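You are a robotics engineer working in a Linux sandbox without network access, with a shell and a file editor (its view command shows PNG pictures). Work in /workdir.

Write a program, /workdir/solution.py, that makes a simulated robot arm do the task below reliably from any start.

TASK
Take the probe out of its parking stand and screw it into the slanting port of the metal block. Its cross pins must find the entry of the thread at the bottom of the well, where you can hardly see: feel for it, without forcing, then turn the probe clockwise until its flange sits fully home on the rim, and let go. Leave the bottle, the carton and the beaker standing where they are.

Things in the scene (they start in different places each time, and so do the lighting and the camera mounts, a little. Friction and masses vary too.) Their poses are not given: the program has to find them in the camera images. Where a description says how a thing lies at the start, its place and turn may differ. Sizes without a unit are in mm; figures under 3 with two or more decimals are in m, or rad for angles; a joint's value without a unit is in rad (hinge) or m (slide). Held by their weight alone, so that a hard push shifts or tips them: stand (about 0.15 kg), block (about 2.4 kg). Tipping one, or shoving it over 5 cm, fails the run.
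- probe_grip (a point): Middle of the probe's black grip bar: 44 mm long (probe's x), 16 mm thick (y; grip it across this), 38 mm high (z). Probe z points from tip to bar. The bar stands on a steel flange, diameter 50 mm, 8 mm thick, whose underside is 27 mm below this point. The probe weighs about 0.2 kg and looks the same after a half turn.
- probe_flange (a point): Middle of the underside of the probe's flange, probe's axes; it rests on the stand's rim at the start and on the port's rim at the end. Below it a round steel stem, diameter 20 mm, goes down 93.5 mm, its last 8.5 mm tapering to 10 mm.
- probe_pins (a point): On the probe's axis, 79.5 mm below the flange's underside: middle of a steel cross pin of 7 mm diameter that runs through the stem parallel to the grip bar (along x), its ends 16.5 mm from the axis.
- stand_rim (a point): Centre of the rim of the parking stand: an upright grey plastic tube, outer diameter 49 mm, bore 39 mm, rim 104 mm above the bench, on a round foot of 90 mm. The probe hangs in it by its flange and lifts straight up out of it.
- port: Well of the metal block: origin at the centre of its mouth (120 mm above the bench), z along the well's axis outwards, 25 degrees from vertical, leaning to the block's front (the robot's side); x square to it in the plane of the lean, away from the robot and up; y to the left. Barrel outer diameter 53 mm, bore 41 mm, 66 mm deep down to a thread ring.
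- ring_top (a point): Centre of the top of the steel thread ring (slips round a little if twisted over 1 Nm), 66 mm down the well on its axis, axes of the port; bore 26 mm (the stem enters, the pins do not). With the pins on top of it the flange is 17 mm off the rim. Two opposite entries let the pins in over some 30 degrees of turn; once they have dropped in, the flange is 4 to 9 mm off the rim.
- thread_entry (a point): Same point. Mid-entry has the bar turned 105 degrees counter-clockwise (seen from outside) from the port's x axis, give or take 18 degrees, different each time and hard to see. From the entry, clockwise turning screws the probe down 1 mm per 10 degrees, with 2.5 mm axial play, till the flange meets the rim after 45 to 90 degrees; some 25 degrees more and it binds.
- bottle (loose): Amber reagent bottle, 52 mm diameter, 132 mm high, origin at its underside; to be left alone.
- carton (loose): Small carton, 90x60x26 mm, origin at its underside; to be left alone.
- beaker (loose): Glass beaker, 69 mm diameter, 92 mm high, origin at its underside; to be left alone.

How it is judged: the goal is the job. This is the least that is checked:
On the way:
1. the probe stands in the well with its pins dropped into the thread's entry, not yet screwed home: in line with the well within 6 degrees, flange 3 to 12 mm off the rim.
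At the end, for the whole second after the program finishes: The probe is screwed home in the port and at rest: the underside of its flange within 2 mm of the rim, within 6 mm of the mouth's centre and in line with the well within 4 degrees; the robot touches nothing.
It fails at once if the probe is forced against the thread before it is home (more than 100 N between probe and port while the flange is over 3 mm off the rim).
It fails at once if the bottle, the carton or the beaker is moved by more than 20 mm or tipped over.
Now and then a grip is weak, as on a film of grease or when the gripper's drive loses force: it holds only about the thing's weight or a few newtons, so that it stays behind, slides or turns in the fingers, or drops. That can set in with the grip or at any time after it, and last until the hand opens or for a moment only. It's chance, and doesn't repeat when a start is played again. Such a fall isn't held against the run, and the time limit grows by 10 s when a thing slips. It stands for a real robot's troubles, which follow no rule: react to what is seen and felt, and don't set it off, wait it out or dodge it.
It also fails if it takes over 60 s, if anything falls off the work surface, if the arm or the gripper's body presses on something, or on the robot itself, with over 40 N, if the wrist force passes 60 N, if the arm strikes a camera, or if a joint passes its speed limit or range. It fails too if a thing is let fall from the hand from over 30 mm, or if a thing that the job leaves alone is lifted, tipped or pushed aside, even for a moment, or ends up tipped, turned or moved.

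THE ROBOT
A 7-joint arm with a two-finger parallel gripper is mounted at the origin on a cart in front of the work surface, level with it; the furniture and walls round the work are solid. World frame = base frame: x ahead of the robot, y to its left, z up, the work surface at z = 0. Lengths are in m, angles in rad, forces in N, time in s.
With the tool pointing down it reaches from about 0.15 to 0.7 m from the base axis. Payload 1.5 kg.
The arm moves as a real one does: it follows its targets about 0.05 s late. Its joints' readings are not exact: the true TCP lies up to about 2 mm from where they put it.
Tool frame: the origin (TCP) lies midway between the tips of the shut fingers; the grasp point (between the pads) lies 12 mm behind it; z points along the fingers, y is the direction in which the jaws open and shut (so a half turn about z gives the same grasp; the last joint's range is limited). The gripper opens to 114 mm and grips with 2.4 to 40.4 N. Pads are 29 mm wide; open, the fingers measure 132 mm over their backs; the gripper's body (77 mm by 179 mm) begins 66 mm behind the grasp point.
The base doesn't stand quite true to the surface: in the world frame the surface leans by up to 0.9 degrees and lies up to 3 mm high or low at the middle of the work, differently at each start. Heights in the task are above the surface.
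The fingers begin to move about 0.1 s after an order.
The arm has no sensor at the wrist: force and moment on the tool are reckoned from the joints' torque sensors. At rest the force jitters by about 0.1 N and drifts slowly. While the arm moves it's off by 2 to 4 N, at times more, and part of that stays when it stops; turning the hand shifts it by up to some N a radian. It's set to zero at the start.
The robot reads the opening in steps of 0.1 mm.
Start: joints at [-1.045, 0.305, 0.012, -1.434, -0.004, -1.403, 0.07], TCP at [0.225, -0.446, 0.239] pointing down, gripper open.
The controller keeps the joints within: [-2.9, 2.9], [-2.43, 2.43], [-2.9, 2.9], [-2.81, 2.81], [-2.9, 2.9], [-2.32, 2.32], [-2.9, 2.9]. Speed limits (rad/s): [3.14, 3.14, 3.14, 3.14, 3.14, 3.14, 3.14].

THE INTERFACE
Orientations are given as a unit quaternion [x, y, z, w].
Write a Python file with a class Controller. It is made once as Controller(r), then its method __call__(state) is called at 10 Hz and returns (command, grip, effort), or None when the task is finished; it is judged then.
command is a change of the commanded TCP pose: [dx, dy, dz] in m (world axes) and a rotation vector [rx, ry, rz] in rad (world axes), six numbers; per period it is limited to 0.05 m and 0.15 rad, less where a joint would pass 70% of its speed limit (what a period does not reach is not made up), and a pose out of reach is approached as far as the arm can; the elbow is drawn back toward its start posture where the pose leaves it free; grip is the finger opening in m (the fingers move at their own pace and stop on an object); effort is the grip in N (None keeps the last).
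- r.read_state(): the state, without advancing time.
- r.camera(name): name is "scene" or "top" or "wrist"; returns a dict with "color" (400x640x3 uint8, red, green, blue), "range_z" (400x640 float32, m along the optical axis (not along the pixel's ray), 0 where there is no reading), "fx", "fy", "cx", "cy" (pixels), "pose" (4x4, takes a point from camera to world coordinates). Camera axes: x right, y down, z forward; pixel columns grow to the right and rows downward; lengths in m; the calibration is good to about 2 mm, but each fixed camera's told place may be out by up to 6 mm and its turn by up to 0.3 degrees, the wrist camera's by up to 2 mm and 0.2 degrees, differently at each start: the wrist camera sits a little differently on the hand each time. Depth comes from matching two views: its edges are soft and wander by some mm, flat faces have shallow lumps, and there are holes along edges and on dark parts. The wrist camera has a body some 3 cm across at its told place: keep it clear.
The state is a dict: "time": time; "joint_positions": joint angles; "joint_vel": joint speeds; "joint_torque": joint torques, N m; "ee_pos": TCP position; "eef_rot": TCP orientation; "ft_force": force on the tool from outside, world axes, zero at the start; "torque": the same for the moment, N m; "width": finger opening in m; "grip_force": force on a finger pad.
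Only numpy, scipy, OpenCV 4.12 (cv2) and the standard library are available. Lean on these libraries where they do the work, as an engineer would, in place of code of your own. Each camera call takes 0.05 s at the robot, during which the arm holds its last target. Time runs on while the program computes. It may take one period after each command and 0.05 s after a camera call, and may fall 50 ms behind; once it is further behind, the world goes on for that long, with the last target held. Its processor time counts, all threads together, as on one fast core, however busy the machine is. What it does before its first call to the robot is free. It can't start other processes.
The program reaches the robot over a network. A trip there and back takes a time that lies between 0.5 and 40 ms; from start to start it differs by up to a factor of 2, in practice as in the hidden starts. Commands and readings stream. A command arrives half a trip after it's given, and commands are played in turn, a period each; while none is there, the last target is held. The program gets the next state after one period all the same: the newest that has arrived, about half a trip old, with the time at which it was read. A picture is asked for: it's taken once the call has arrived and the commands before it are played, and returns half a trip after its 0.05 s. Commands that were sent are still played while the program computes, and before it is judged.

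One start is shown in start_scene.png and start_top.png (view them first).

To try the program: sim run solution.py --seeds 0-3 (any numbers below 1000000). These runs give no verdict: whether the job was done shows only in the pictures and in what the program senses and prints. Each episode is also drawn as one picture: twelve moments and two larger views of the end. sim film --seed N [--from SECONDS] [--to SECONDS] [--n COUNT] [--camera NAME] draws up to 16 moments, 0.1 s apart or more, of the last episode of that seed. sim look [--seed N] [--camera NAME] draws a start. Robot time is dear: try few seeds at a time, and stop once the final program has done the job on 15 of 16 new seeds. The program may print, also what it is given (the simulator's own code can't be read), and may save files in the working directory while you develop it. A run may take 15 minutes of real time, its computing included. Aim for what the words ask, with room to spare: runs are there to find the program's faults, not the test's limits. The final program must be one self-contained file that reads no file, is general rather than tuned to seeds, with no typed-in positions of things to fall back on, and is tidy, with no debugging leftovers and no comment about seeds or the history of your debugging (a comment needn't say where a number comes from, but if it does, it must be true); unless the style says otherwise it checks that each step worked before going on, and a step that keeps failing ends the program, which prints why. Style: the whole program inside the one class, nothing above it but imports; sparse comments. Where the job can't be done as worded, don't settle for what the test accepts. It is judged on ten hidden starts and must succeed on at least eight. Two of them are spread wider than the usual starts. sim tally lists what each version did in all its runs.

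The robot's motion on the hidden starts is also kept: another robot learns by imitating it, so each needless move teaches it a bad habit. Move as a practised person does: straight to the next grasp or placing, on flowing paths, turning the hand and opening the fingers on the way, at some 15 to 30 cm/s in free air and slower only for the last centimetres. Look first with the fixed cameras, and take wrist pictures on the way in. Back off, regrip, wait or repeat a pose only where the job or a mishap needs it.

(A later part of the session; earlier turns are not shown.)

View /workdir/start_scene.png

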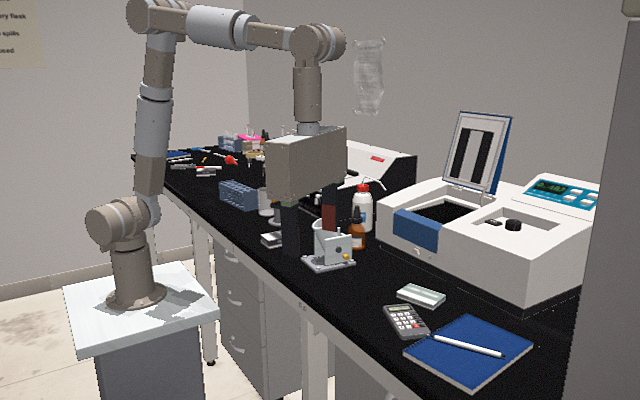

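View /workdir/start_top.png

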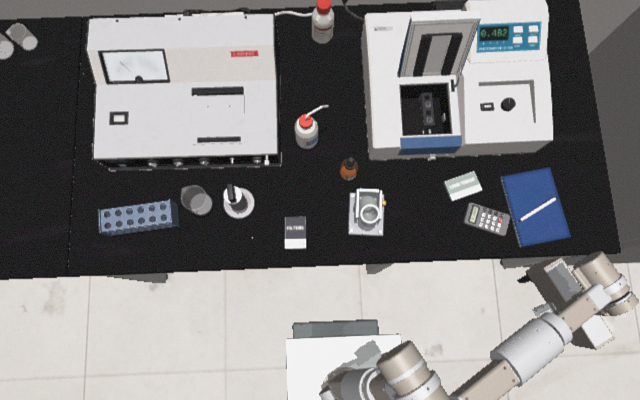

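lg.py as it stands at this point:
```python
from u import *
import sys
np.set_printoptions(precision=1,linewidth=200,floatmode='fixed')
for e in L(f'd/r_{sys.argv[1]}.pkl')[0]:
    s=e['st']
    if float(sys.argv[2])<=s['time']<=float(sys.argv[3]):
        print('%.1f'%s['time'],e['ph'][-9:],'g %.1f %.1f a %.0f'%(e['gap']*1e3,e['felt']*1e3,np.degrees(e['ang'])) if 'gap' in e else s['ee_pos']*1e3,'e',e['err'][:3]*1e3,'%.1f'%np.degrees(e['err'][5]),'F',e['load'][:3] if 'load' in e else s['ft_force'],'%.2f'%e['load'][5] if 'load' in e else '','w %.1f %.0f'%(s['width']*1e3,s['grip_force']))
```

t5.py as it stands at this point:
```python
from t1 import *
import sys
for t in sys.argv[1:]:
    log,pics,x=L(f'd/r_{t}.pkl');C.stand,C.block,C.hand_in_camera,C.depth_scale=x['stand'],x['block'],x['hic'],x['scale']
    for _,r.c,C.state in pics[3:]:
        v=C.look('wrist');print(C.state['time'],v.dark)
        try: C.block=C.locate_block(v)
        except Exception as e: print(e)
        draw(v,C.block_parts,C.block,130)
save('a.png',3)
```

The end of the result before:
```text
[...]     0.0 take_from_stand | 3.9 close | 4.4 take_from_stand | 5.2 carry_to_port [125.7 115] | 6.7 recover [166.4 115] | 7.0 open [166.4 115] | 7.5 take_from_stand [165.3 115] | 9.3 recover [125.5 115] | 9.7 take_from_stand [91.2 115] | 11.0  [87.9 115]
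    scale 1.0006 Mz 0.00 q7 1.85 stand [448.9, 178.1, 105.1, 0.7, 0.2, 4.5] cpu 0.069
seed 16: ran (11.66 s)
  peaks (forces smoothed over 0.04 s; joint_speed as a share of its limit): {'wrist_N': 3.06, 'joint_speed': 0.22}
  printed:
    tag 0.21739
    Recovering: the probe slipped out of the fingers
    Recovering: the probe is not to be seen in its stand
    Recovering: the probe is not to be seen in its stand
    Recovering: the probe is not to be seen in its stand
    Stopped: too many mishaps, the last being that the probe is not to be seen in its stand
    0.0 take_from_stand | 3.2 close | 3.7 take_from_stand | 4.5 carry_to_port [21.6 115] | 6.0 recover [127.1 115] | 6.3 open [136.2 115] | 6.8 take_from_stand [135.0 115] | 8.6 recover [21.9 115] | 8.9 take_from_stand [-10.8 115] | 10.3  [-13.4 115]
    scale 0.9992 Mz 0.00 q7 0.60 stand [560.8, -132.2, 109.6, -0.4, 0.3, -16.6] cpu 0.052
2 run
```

```bash
cd /workdir; python3 lg.py 0.25255 12.6 16.5;python3 lg.py 0.25255 19.2 21.4; python3 lg.py 0.20689 8 14; python3 t5.py 0.25255 0.20689; ls -t pics | head -3; python3 -c "
import cv2,glob,numpy as np
cv2.imwrite('b.png',np.vstack([cv2.imread(glob.glob(f'pics/film_*_{s}.png')[0])[675:] for s in (15,16)]))"
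```

View /workdir/a.png

View /workdir/b.png

```text
12.7 crew_home g -1.0 0.5 a 39 e [-0.9 -0.3 -1.7] -2.3 F [-0.3 -1.9  5.7] -0.12 w 16.0 2
12.8 crew_home g -1.4 0.1 a 35 e [-1.0 -0.2 -1.7] -2.3 F [-0.8 -1.8  5.1] -0.21 w 16.0 2
12.9 crew_home g -1.7 -0.2 a 31 e [-1.0 -0.1 -1.7] -2.3 F [ 0.9 -1.7  6.7] -0.09 w 16.0 2
13.0 crew_home g -1.9 -0.4 a 28 e [-1.1 -0.2 -1.9] -2.8 F [-0.4 -1.2  6.7] -0.22 w 16.0 2
13.1 crew_home g -2.2 -0.6 a 24 e [-1.1 -0.5 -1.9] -2.9 F [-0.8 -2.4  7.5] -0.09 w 16.0 2
13.2 crew_home g -2.5 -0.9 a 20 e [-1.0 -0.7 -1.8] -2.9 F [-0.6 -2.8  5.8] -0.02 w 16.0 2
13.3 crew_home g -2.8 -1.2 a 16 e [-1.0 -0.8 -1.9] -2.9 F [-0.9 -3.0  6.1] -0.02 w 16.0 2
13.4 crew_home g -3.2 -1.5 a 12 e [-1.0 -0.8 -1.8] -2.9 F [-1.2 -2.2  4.4] -0.14 w 16.0 2
13.5 crew_home g -3.5 -1.8 a 9 e [-0.9 -0.8 -1.9] -2.9 F [-2.2 -1.3  6.1] -0.32 w 16.0 2
13.6 crew_home g -3.8 -2.3 a 5 e [-0.9 -0.5 -1.8] -2.9 F [-2.0 -2.2  6.4] -0.27 w 16.0 2
13.7 crew_home g -4.2 -2.6 a 1 e [-0.9  0.3 -1.8] -2.9 F [-2.8 -1.5  5.9] -0.47 w 16.0 2
13.8 crew_home g -4.6 -3.0 a -3 e [-1.0  0.6 -1.8] -2.9 F [-0.9 -2.1  4.1] -0.33 w 16.9 2
13.9 grip/open g -4.6 -3.3 a -3 e [-1.1  0.8 -1.9] -2.9 F [-2.3 -1.6  3.7] -0.43 w 18.6 3
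14.0 grip/open g -4.6 -3.4 a -3 e [-1.6  0.9 -1.0] -1.1 F [-2.9 -2.8  5.9] -0.08 w 16.3 39
14.1 grip/open g -4.6 -3.4 a -3 e [-2.0 -1.2 -1.0] -0.3 F [-2.6  0.2  9.8] -0.39 w 21.7 4
14.2 e_in_well g -4.6 -5.0 a -3 e [-2.9 -6.1 -1.4] -0.1 F [-1.7  3.9  9.0] -0.43 w 32.2 4
14.3 e_in_well g -4.6 -4.7 a -3 e [-2.8 -5.3 -0.2] 0.5 F [-0.6  1.3  0.8] -0.59 w 48.3 0
14.4 e_in_well g -4.6 -4.3 a -3 e [-1.7  0.8  1.1] 0.8 F [-1.0 -1.0 -0.0] -0.46 w 49.8 0
14.5 e_in_well g -4.6 -2.8 a -3 e [-0.6  3.1  1.4] 1.0 F [-1.5  0.2 -0.2] -0.68 w 50.0 0
14.6 ell/close g -4.6 -1.0 a -3 e [0.1 2.0 1.3] 0.9 F [ 0.5 -1.7 -0.2] 0.07 w 50.0 0
14.7 ell/close g -4.6 0.5 a -3 e [ 0.7  0.4 -0.0] -0.2 F [ 0.5 -3.5  1.4] 0.35 w 50.0 0
14.8 ell/close g -4.6 0.7 a -3 e [ 1.1 -0.2  0.0] -0.3 F [ 0.6 -3.0  2.1] 0.30 w 44.7 0
14.9 ell/close g -4.6 0.6 a -3 e [1.1 0.2 0.1] -0.2 F [-0.0 -1.2  0.9] 0.04 w 34.1 0
15.0 ell/close g -4.6 0.9 a -3 e [-0.2 -0.7 -0.8] -0.5 F [ 1.9 -0.2 -0.9] 0.08 w 22.9 12
15.1 e_in_well g 0.7 0.8 a 2 e [-2.2  0.5 -1.6] -0.1 F [ 3.4 -0.4 -0.2] 0.11 w 15.9 40
15.2 e_in_well g 0.7 0.8 a 2 e [-2.0  0.9 -1.4] -0.1 F [ 5.0  1.5 -2.0] -0.16 w 15.9 40
15.3 e_in_well g 0.7 0.8 a 2 e [-1.7  1.2 -1.1] -0.1 F [ 5.9  0.9 -2.1] -0.05 w 15.9 40
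15.4 e_in_well g 0.7 0.8 a 2 e [-1.4  1.5 -0.9] -0.2 F [ 6.3  0.6 -1.7] 0.09 w 15.9 40
15.5 crew_home g -0.1 0.9 a -2 e [-1.2  1.8 -0.7] -0.3 F [ 4.8  0.7 -2.5] 0.01 w 15.8 40
15.6 crew_home g -0.9 1.0 a -6 e [-0.7  2.0 -1.6] -2.8 F [ 4.9 -1.7 -1.9] 0.46 w 15.8 40
15.7 crew_home g -1.5 1.3 a -9 e [ 0.2  2.6 -2.4] -3.0 F [ 5.2 -0.3  0.2] 0.24 w 15.8 40
15.8 crew_home g -1.9 1.2 a -13 e [ 0.5  3.4 -3.0] -3.1 F [ 4.5 -1.4  5.5] 0.43 w 15.9 40
15.9 crew_home g -1.8 1.1 a -17 e [ 0.4  4.5 -3.4] -3.1 F [ 3.0 -2.0  7.3] 0.44 w 15.9 40
16.0 crew_home g -1.7 1.1 a -21 e [ 0.5  4.7 -3.2] -3.1 F [ 6.5 -1.8  5.6] 0.36 w 15.9 40
16.1 crew_home g -1.6 1.2 a -25 e [ 0.8  5.0 -3.1] -3.3 F [ 4.7 -1.5  6.8] 0.50 w 15.9 40
16.2 crew_home g -1.5 1.2 a -28 e [ 1.0  5.3 -3.0] -3.4 F [ 4.1 -1.0  6.2] 0.58 w 15.9 40
16.3 t_go/open g -1.5 1.2 a -28 e [ 1.1  5.6 -2.9] -3.6 F [ 5.1 -2.4  5.3] 0.80 w 16.0 40
16.4 t_go/open g -1.5 1.2 a -28 e [ 0.7  5.9 -2.0] -1.5 F [ 6.5 -1.3  3.8] 0.59 w 16.0 41
19.2 e_in_well g 1.1 -0.6 a -9 e [ 2.2 -1.1  2.7] -0.1 F [-0.2  1.9 -0.4] 0.16 w 15.8 40
19.4 e_in_well g 1.1 -0.5 a -9 e [ 3.1 -0.7  3.1] 0.1 F [-1.3  3.8 -7.5] 0.05 w 15.8 40
19.4 e_in_well g 1.1 -0.2 a -9 e [3.8 0.3 3.0] 0.1 F [-2.0  3.5 -8.6] 0.05 w 15.8 40
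19.6 crew_home g -0.2 0.0 a -13 e [3.4 0.7 2.6] 0.1 F [ -2.8   4.4 -10.3] -0.06 w 15.8 40
19.6 crew_home g -1.4 0.1 a -16 e [4.1 0.8 1.4] -2.2 F [-3.7  3.8 -8.8] 0.20 w 15.9 40
19.8 crew_home g -2.3 -0.4 a -20 e [3.9 0.4 0.6] -2.6 F [-3.8  3.7 -4.0] 0.35 w 15.9 40
19.9 crew_home g -3.1 -0.8 a -24 e [ 2.7  0.1 -0.5] -2.8 F [-3.7  4.7 -1.2] 0.27 w 15.9 40
19.9 crew_home g -3.8 -1.0 a -28 e [ 1.3  0.3 -1.7] -2.9 F [-1.6  5.2 -0.6] 0.18 w 15.9 40
20.1 crew_home g -4.5 -1.3 a -32 e [ 0.2  0.7 -2.8] -3.0 F [-1.3  4.7 -0.1] 0.34 w 15.9 40
20.1 crew_home g -5.0 -1.5 a -35 e [-0.5  1.0 -3.6] -2.6 F [-1.2  3.6  3.4] 0.31 w 15.9 40
20.2 crew_home g -5.4 -1.8 a -39 e [-0.9  1.1 -4.0] -3.1 F [-0.7  3.5  3.9] 0.52 w 15.9 40
20.4 crew_home g -6.0 -1.9 a -43 e [-1.9  0.9 -4.8] -2.0 F [0.3 5.8 0.6] -0.15 w 15.9 40
20.4 crew_home g -6.6 -2.8 a -47 e [-2.8 -0.1 -4.8] -2.6 F [1.1 3.9 2.1] 0.16 w 15.9 40
20.6 crew_home g -7.1 -2.9 a -51 e [-3.5 -0.4 -5.5] -3.2 F [1.8 4.1 2.6] 0.50 w 15.9 40
20.6 crew_home g -7.6 -3.0 a -54 e [-4.4  0.1 -6.5] -3.6 F [2.7 3.7 3.9] 0.60 w 15.9 40
20.8 crew_home g -7.9 -2.9 a -58 e [-5.5  2.1 -7.7] -3.7 F [5.5 2.4 5.4] 0.61 w 16.0 40
20.9 crew_home g -7.8 -2.9 a -62 e [-6.6  3.9 -8.8] -3.7 F [5.4 3.7 7.0] 0.64 w 16.0 40
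20.9 crew_home g -7.7 -2.8 a -66 e [-6.9  4.7 -9.0] -3.7 F [5.7 3.3 6.8] 0.73 w 16.1 40
21.1 crew_home g -7.5 -2.7 a -70 e [-7.2  5.5 -9.3] -3.8 F [6.2 0.8 7.8] 0.90 w 16.1 40
21.1 crew_home g -7.4 -2.6 a -73 e [-7.6  6.3 -9.5] -3.6 F [6.7 2.1 7.0] 0.69 w 16.2 40
21.2 grip/open g -7.4 -2.4 a -73 e [-7.9  7.0 -9.8] -3.7 F [7.0 1.6 9.6] 0.83 w 16.3 40
21.4 grip/open g -7.4 -2.3 a -73 e [-8.7  7.8 -9.2] -1.3 F [6.7 2.8 9.4] 0.65 w 16.3 40
8.1 nter_port g 24.0 52.4 a 115 e [ 1.7  0.0 -4.7] -0.1 F [0.2 0.2 1.1] -0.06 w 19.0 0
8.2 nter_port g 24.0 45.0 a 115 e [ 1.7  0.6 -3.9] 0.1 F [1.7 0.4 5.1] 0.06 w 13.7 2
8.3 over/open g 24.0 42.3 a 115 e [ 2.4  0.5 -7.0] -0.7 F [-4.6 -2.9 28.9] -0.00 w 3.5 14
8.4 over/open g 24.0 42.8 a 115 e [-0.9 -8.9 -8.7] -1.1 F [ 0.3  2.3 26.1] -0.03 w 0.5 12
8.5 over/open g 24.0 42.8 a 115 e [-0.2 -7.3 -8.3] -0.8 F [-0.6  1.6 25.1] -0.08 w 5.8 12
8.6 over/open g 24.0 42.2 a 115 e [ 1.0 -5.8 -7.0] -0.6 F [-0.8  0.1 25.4] -0.01 w 16.4 13
8.7 over/open g 24.0 42.0 a 115 e [-1.1 -6.4 -7.7] -0.9 F [ 1.9  0.6 25.3] -0.01 w 27.5 11
8.8 e_in_well g 24.0 40.2 a 115 e [-3.9 -7.1 -9.0] -1.5 F [ 5.9 -0.1 21.3] 0.07 w 38.9 9
8.9 e_in_well g 24.0 38.2 a 115 e [-6.0 -0.9 -6.8] -0.2 F [ 3.7 -0.0 14.9] -0.04 w 49.5 7
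9.0 e_in_well g 24.0 37.2 a 115 e [-7.1  0.9 -5.0] 0.9 F [ 5.1 -1.4 17.9] 0.04 w 49.9 8
9.1 e_in_well g 24.0 37.5 a 115 e [-8.7 -0.2 -4.7] 1.0 F [ 6.6 -1.6  8.5] 0.14 w 50.0 3
9.2 e_in_well g 24.0 34.9 a 115 e [-2.3 -0.1  0.8] 1.3 F [ 2.0 -1.5  2.2] 0.21 w 50.0 0
9.3 e_in_well g 24.0 32.5 a 115 e [ 3.4 -2.5  3.1] 0.8 F [0.3 0.6 1.3] 0.04 w 50.0 0
9.4 e_in_well g 24.0 30.1 a 115 e [ 5.0 -3.2  1.3] 0.3 F [ 0.5 -0.7  1.8] 0.05 w 50.0 0
9.5 e_in_well g 24.0 26.0 a 115 e [ 6.1 -3.1 -1.2] -0.3 F [1.1 1.6 0.9] -0.05 w 50.0 0
9.6 e_in_well g 24.0 19.4 a 115 e [ 5.3 -2.0 -1.9] -0.2 F [1.5 0.2 3.5] 0.06 w 50.0 0
9.7 e_in_well g 24.0 13.1 a 115 e [ 3.8 -0.9 -1.3] -0.0 F [1.9 0.9 3.1] 0.04 w 50.0 0
9.8 e_in_well g 24.0 8.6 a 115 e [ 2.9 -0.1 -0.4] 0.1 F [1.8 0.5 2.0] 0.05 w 50.0 0
9.9 ell/close g 24.0 5.7 a 115 e [ 2.4 -0.5  0.6] 0.0 F [0.1 1.1 1.4] -0.10 w 50.0 0
10.0 ell/close g 24.0 4.6 a 115 e [1.7 0.2 1.6] 0.1 F [0.7 2.0 2.3] -0.13 w 50.0 1
10.1 ell/close g 24.0 5.1 a 115 e [ 1.0 -0.5  0.6] -0.0 F [3.0 0.5 4.5] 0.10 w 44.7 2
10.2 ell/close g 24.0 5.3 a 115 e [ 0.8 -0.5  0.3] 0.1 F [1.9 0.3 4.3] 0.15 w 42.5 40
10.3 ell/close g 24.0 5.3 a 115 e [ 0.8 -0.5  0.3] 0.1 F [1.6 0.8 4.1] 0.15 w 42.5 40
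10.4 ell/close g 24.0 5.3 a 115 e [ 0.8 -0.5  0.3] 0.1 F [1.1 1.1 4.7] 0.17 w 42.5 40
10.5 ell/close g 24.0 5.3 a 115 e [ 0.7 -0.4  0.3] 0.1 F [1.4 1.7 5.4] 0.21 w 42.5 40
10.6 ell/close g 24.0 5.2 a 115 e [ 0.7 -0.3  0.3] 0.1 F [1.4 2.2 5.7] 0.22 w 42.5 40
10.7 ell/close g 24.0 5.2 a 115 e [ 0.6 -0.2  0.3] 0.1 F [1.3 2.9 5.9] 0.22 w 42.5 40
10.8 ell/close g 24.0 5.2 a 115 e [ 0.6 -0.2  0.3] 0.1 F [0.9 3.5 5.8] 0.15 w 42.5 40
10.9 ell/close g 24.0 5.2 a 115 e [ 0.6 -0.2  0.3] 0.1 F [1.6 3.8 5.7] 0.21 w 42.5 40
11.0 ell/close g 24.0 5.2 a 115 e [ 0.6 -0.2  0.3] 0.1 F [1.5 4.0 5.3] 0.20 w 42.5 40
11.1 ell/close g 24.0 5.2 a 115 e [ 0.6 -0.2  0.3] 0.1 F [1.4 4.1 5.1] 0.19 w 42.5 40
11.2 ell/close g 24.0 5.2 a 115 e [ 0.6 -0.2  0.3] 0.1 F [1.2 4.0 5.1] 0.17 w 42.5 40
11.3 ell/close g 24.0 5.2 a 115 e [ 0.6 -0.2  0.3] 0.1 F [1.2 4.1 5.1] 0.17 w 42.5 40
11.4 e_in_well g 24.0 5.2 a 115 e [ 0.6 -0.2  0.3] 0.1 F [1.3 4.0 5.0] 0.17 w 42.5 40
11.6 e_in_well g 24.0 5.2 a 115 e [ 0.7 -0.3  0.3] -0.7 F [2.6 4.8 5.4] 0.26 w 42.5 40
11.7 e_in_well g 24.0 4.8 a 115 e [0.4 3.6 0.7] -1.2 F [3.5 2.0 4.2] 0.12 w 47.5 2
11.8 e_in_well g 24.0 4.3 a 115 e [0.7 4.4 1.3] -2.2 F [2.2 1.3 3.7] 0.14 w 49.8 2
11.9 e_in_well g 24.0 4.0 a 115 e [0.7 4.2 1.3] -2.9 F [2.8 1.7 4.1] 0.11 w 50.0 2
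12.0 e_in_well g 24.0 3.7 a 115 e [0.6 3.9 1.3] -2.9 F [2.6 0.7 2.5] 0.14 w 50.1 2
12.1 e_in_well g 24.0 3.4 a 115 e [0.6 3.7 1.3] -2.9 F [2.8 2.0 2.5] 0.00 w 50.1 2
12.2 e_in_well g 24.0 3.3 a 115 e [0.6 2.9 1.2] -2.9 F [2.7 1.7 0.8] 0.07 w 50.1 2
12.3 e_in_well g 24.0 3.2 a 115 e [0.5 2.1 0.9] -3.0 F [4.1 1.9 1.3] 0.14 w 50.1 2
12.4 e_in_well g 24.0 2.8 a 115 e [0.9 2.4 1.3] -3.0 F [3.2 1.4 1.2] 0.08 w 50.1 1
12.5 e_in_well g 24.0 1.9 a 115 e [2.3 6.3 2.9] -1.8 F [ 2.3  1.7 -0.5] -0.12 w 50.0 0
12.6 e_in_well g 24.0 0.8 a 115 e [ 2.1 11.4  4.3] -0.1 F [ 0.1 -2.7  1.3] -0.01 w 50.0 0
12.7 ell/close g 24.0 0.9 a 115 e [1.8 9.5 3.8] 0.6 F [-0.4 -1.5  2.2] -0.10 w 50.0 0
12.8 ell/close g 24.0 2.1 a 115 e [0.7 2.6 1.5] 0.8 F [-1.6 -0.1  3.0] -0.12 w 50.0 0
12.9 ell/close g 24.0 2.8 a 115 e [ 0.7 -0.6  0.5] 0.5 F [-0.3  0.2  1.8] -0.16 w 44.7 0
13.0 ell/close g 24.0 3.2 a 115 e [ 0.3 -2.1 -0.3] 0.4 F [-1.0 -1.3  1.9] -0.01 w 34.1 0
13.1 ell/close g 24.0 3.5 a 115 e [-0.0 -2.8 -0.8] 0.4 F [-1.4  0.2  0.7] -0.12 w 22.8 1
13.2 e_in_well g 3.5 3.7 a 76 e [ 1.1 -3.2 -0.5] 0.3 F [-2.9 -1.6  4.6] -0.18 w 15.9 39
13.3 e_in_well g 3.5 3.7 a 76 e [ 1.3 -4.1 -0.4] 0.2 F [-2.8 -1.1  4.3] -0.05 w 15.9 39
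13.4 e_in_well g 3.5 3.7 a 76 e [ 1.4 -3.4 -0.2] 0.1 F [-3.1 -0.5  4.4] -0.09 w 15.9 39
13.5 e_in_well g 3.5 3.8 a 76 e [ 1.6 -2.8 -0.1] 0.1 F [-4.0 -0.9  4.4] -0.06 w 15.9 39
13.6 e_in_well g 3.5 3.9 a 76 e [ 1.7 -2.0 -0.1] 0.1 F [-3.3 -1.2  5.2] -0.02 w 15.9 39
13.7 e_in_well g 3.5 4.0 a 76 e [ 0.9 -1.7 -0.4] 0.1 F [-1.2 -1.5  3.6] -0.03 w 15.9 39
13.8 e_in_well g 3.5 4.1 a 76 e [ 0.3 -1.5 -0.6] 0.1 F [-3.7  0.4  4.6] -0.22 w 15.9 39
13.9 crew_home g 3.2 4.1 a 72 e [-0.2 -1.4 -0.8] 0.1 F [-3.0 -1.2  5.3] -0.06 w 15.9 39
14.0 crew_home g 2.8 3.9 a 68 e [-0.7 -1.7 -1.3] -2.1 F [-1.4 -1.8  4.9] 0.01 w 15.9 39
6.8917 56.399998
14.1583 67.6
17.325 55.0
17.325 55.0
21.55 52.2
the wrist camera does not show the block
21.55 52.2
the wrist camera does not show the block
6.2917 56.399998
8.7583 53.6
11.425 52.2
16.5917 52.2
film_31_16.png
film_31_15.png
film_29_14.png
```

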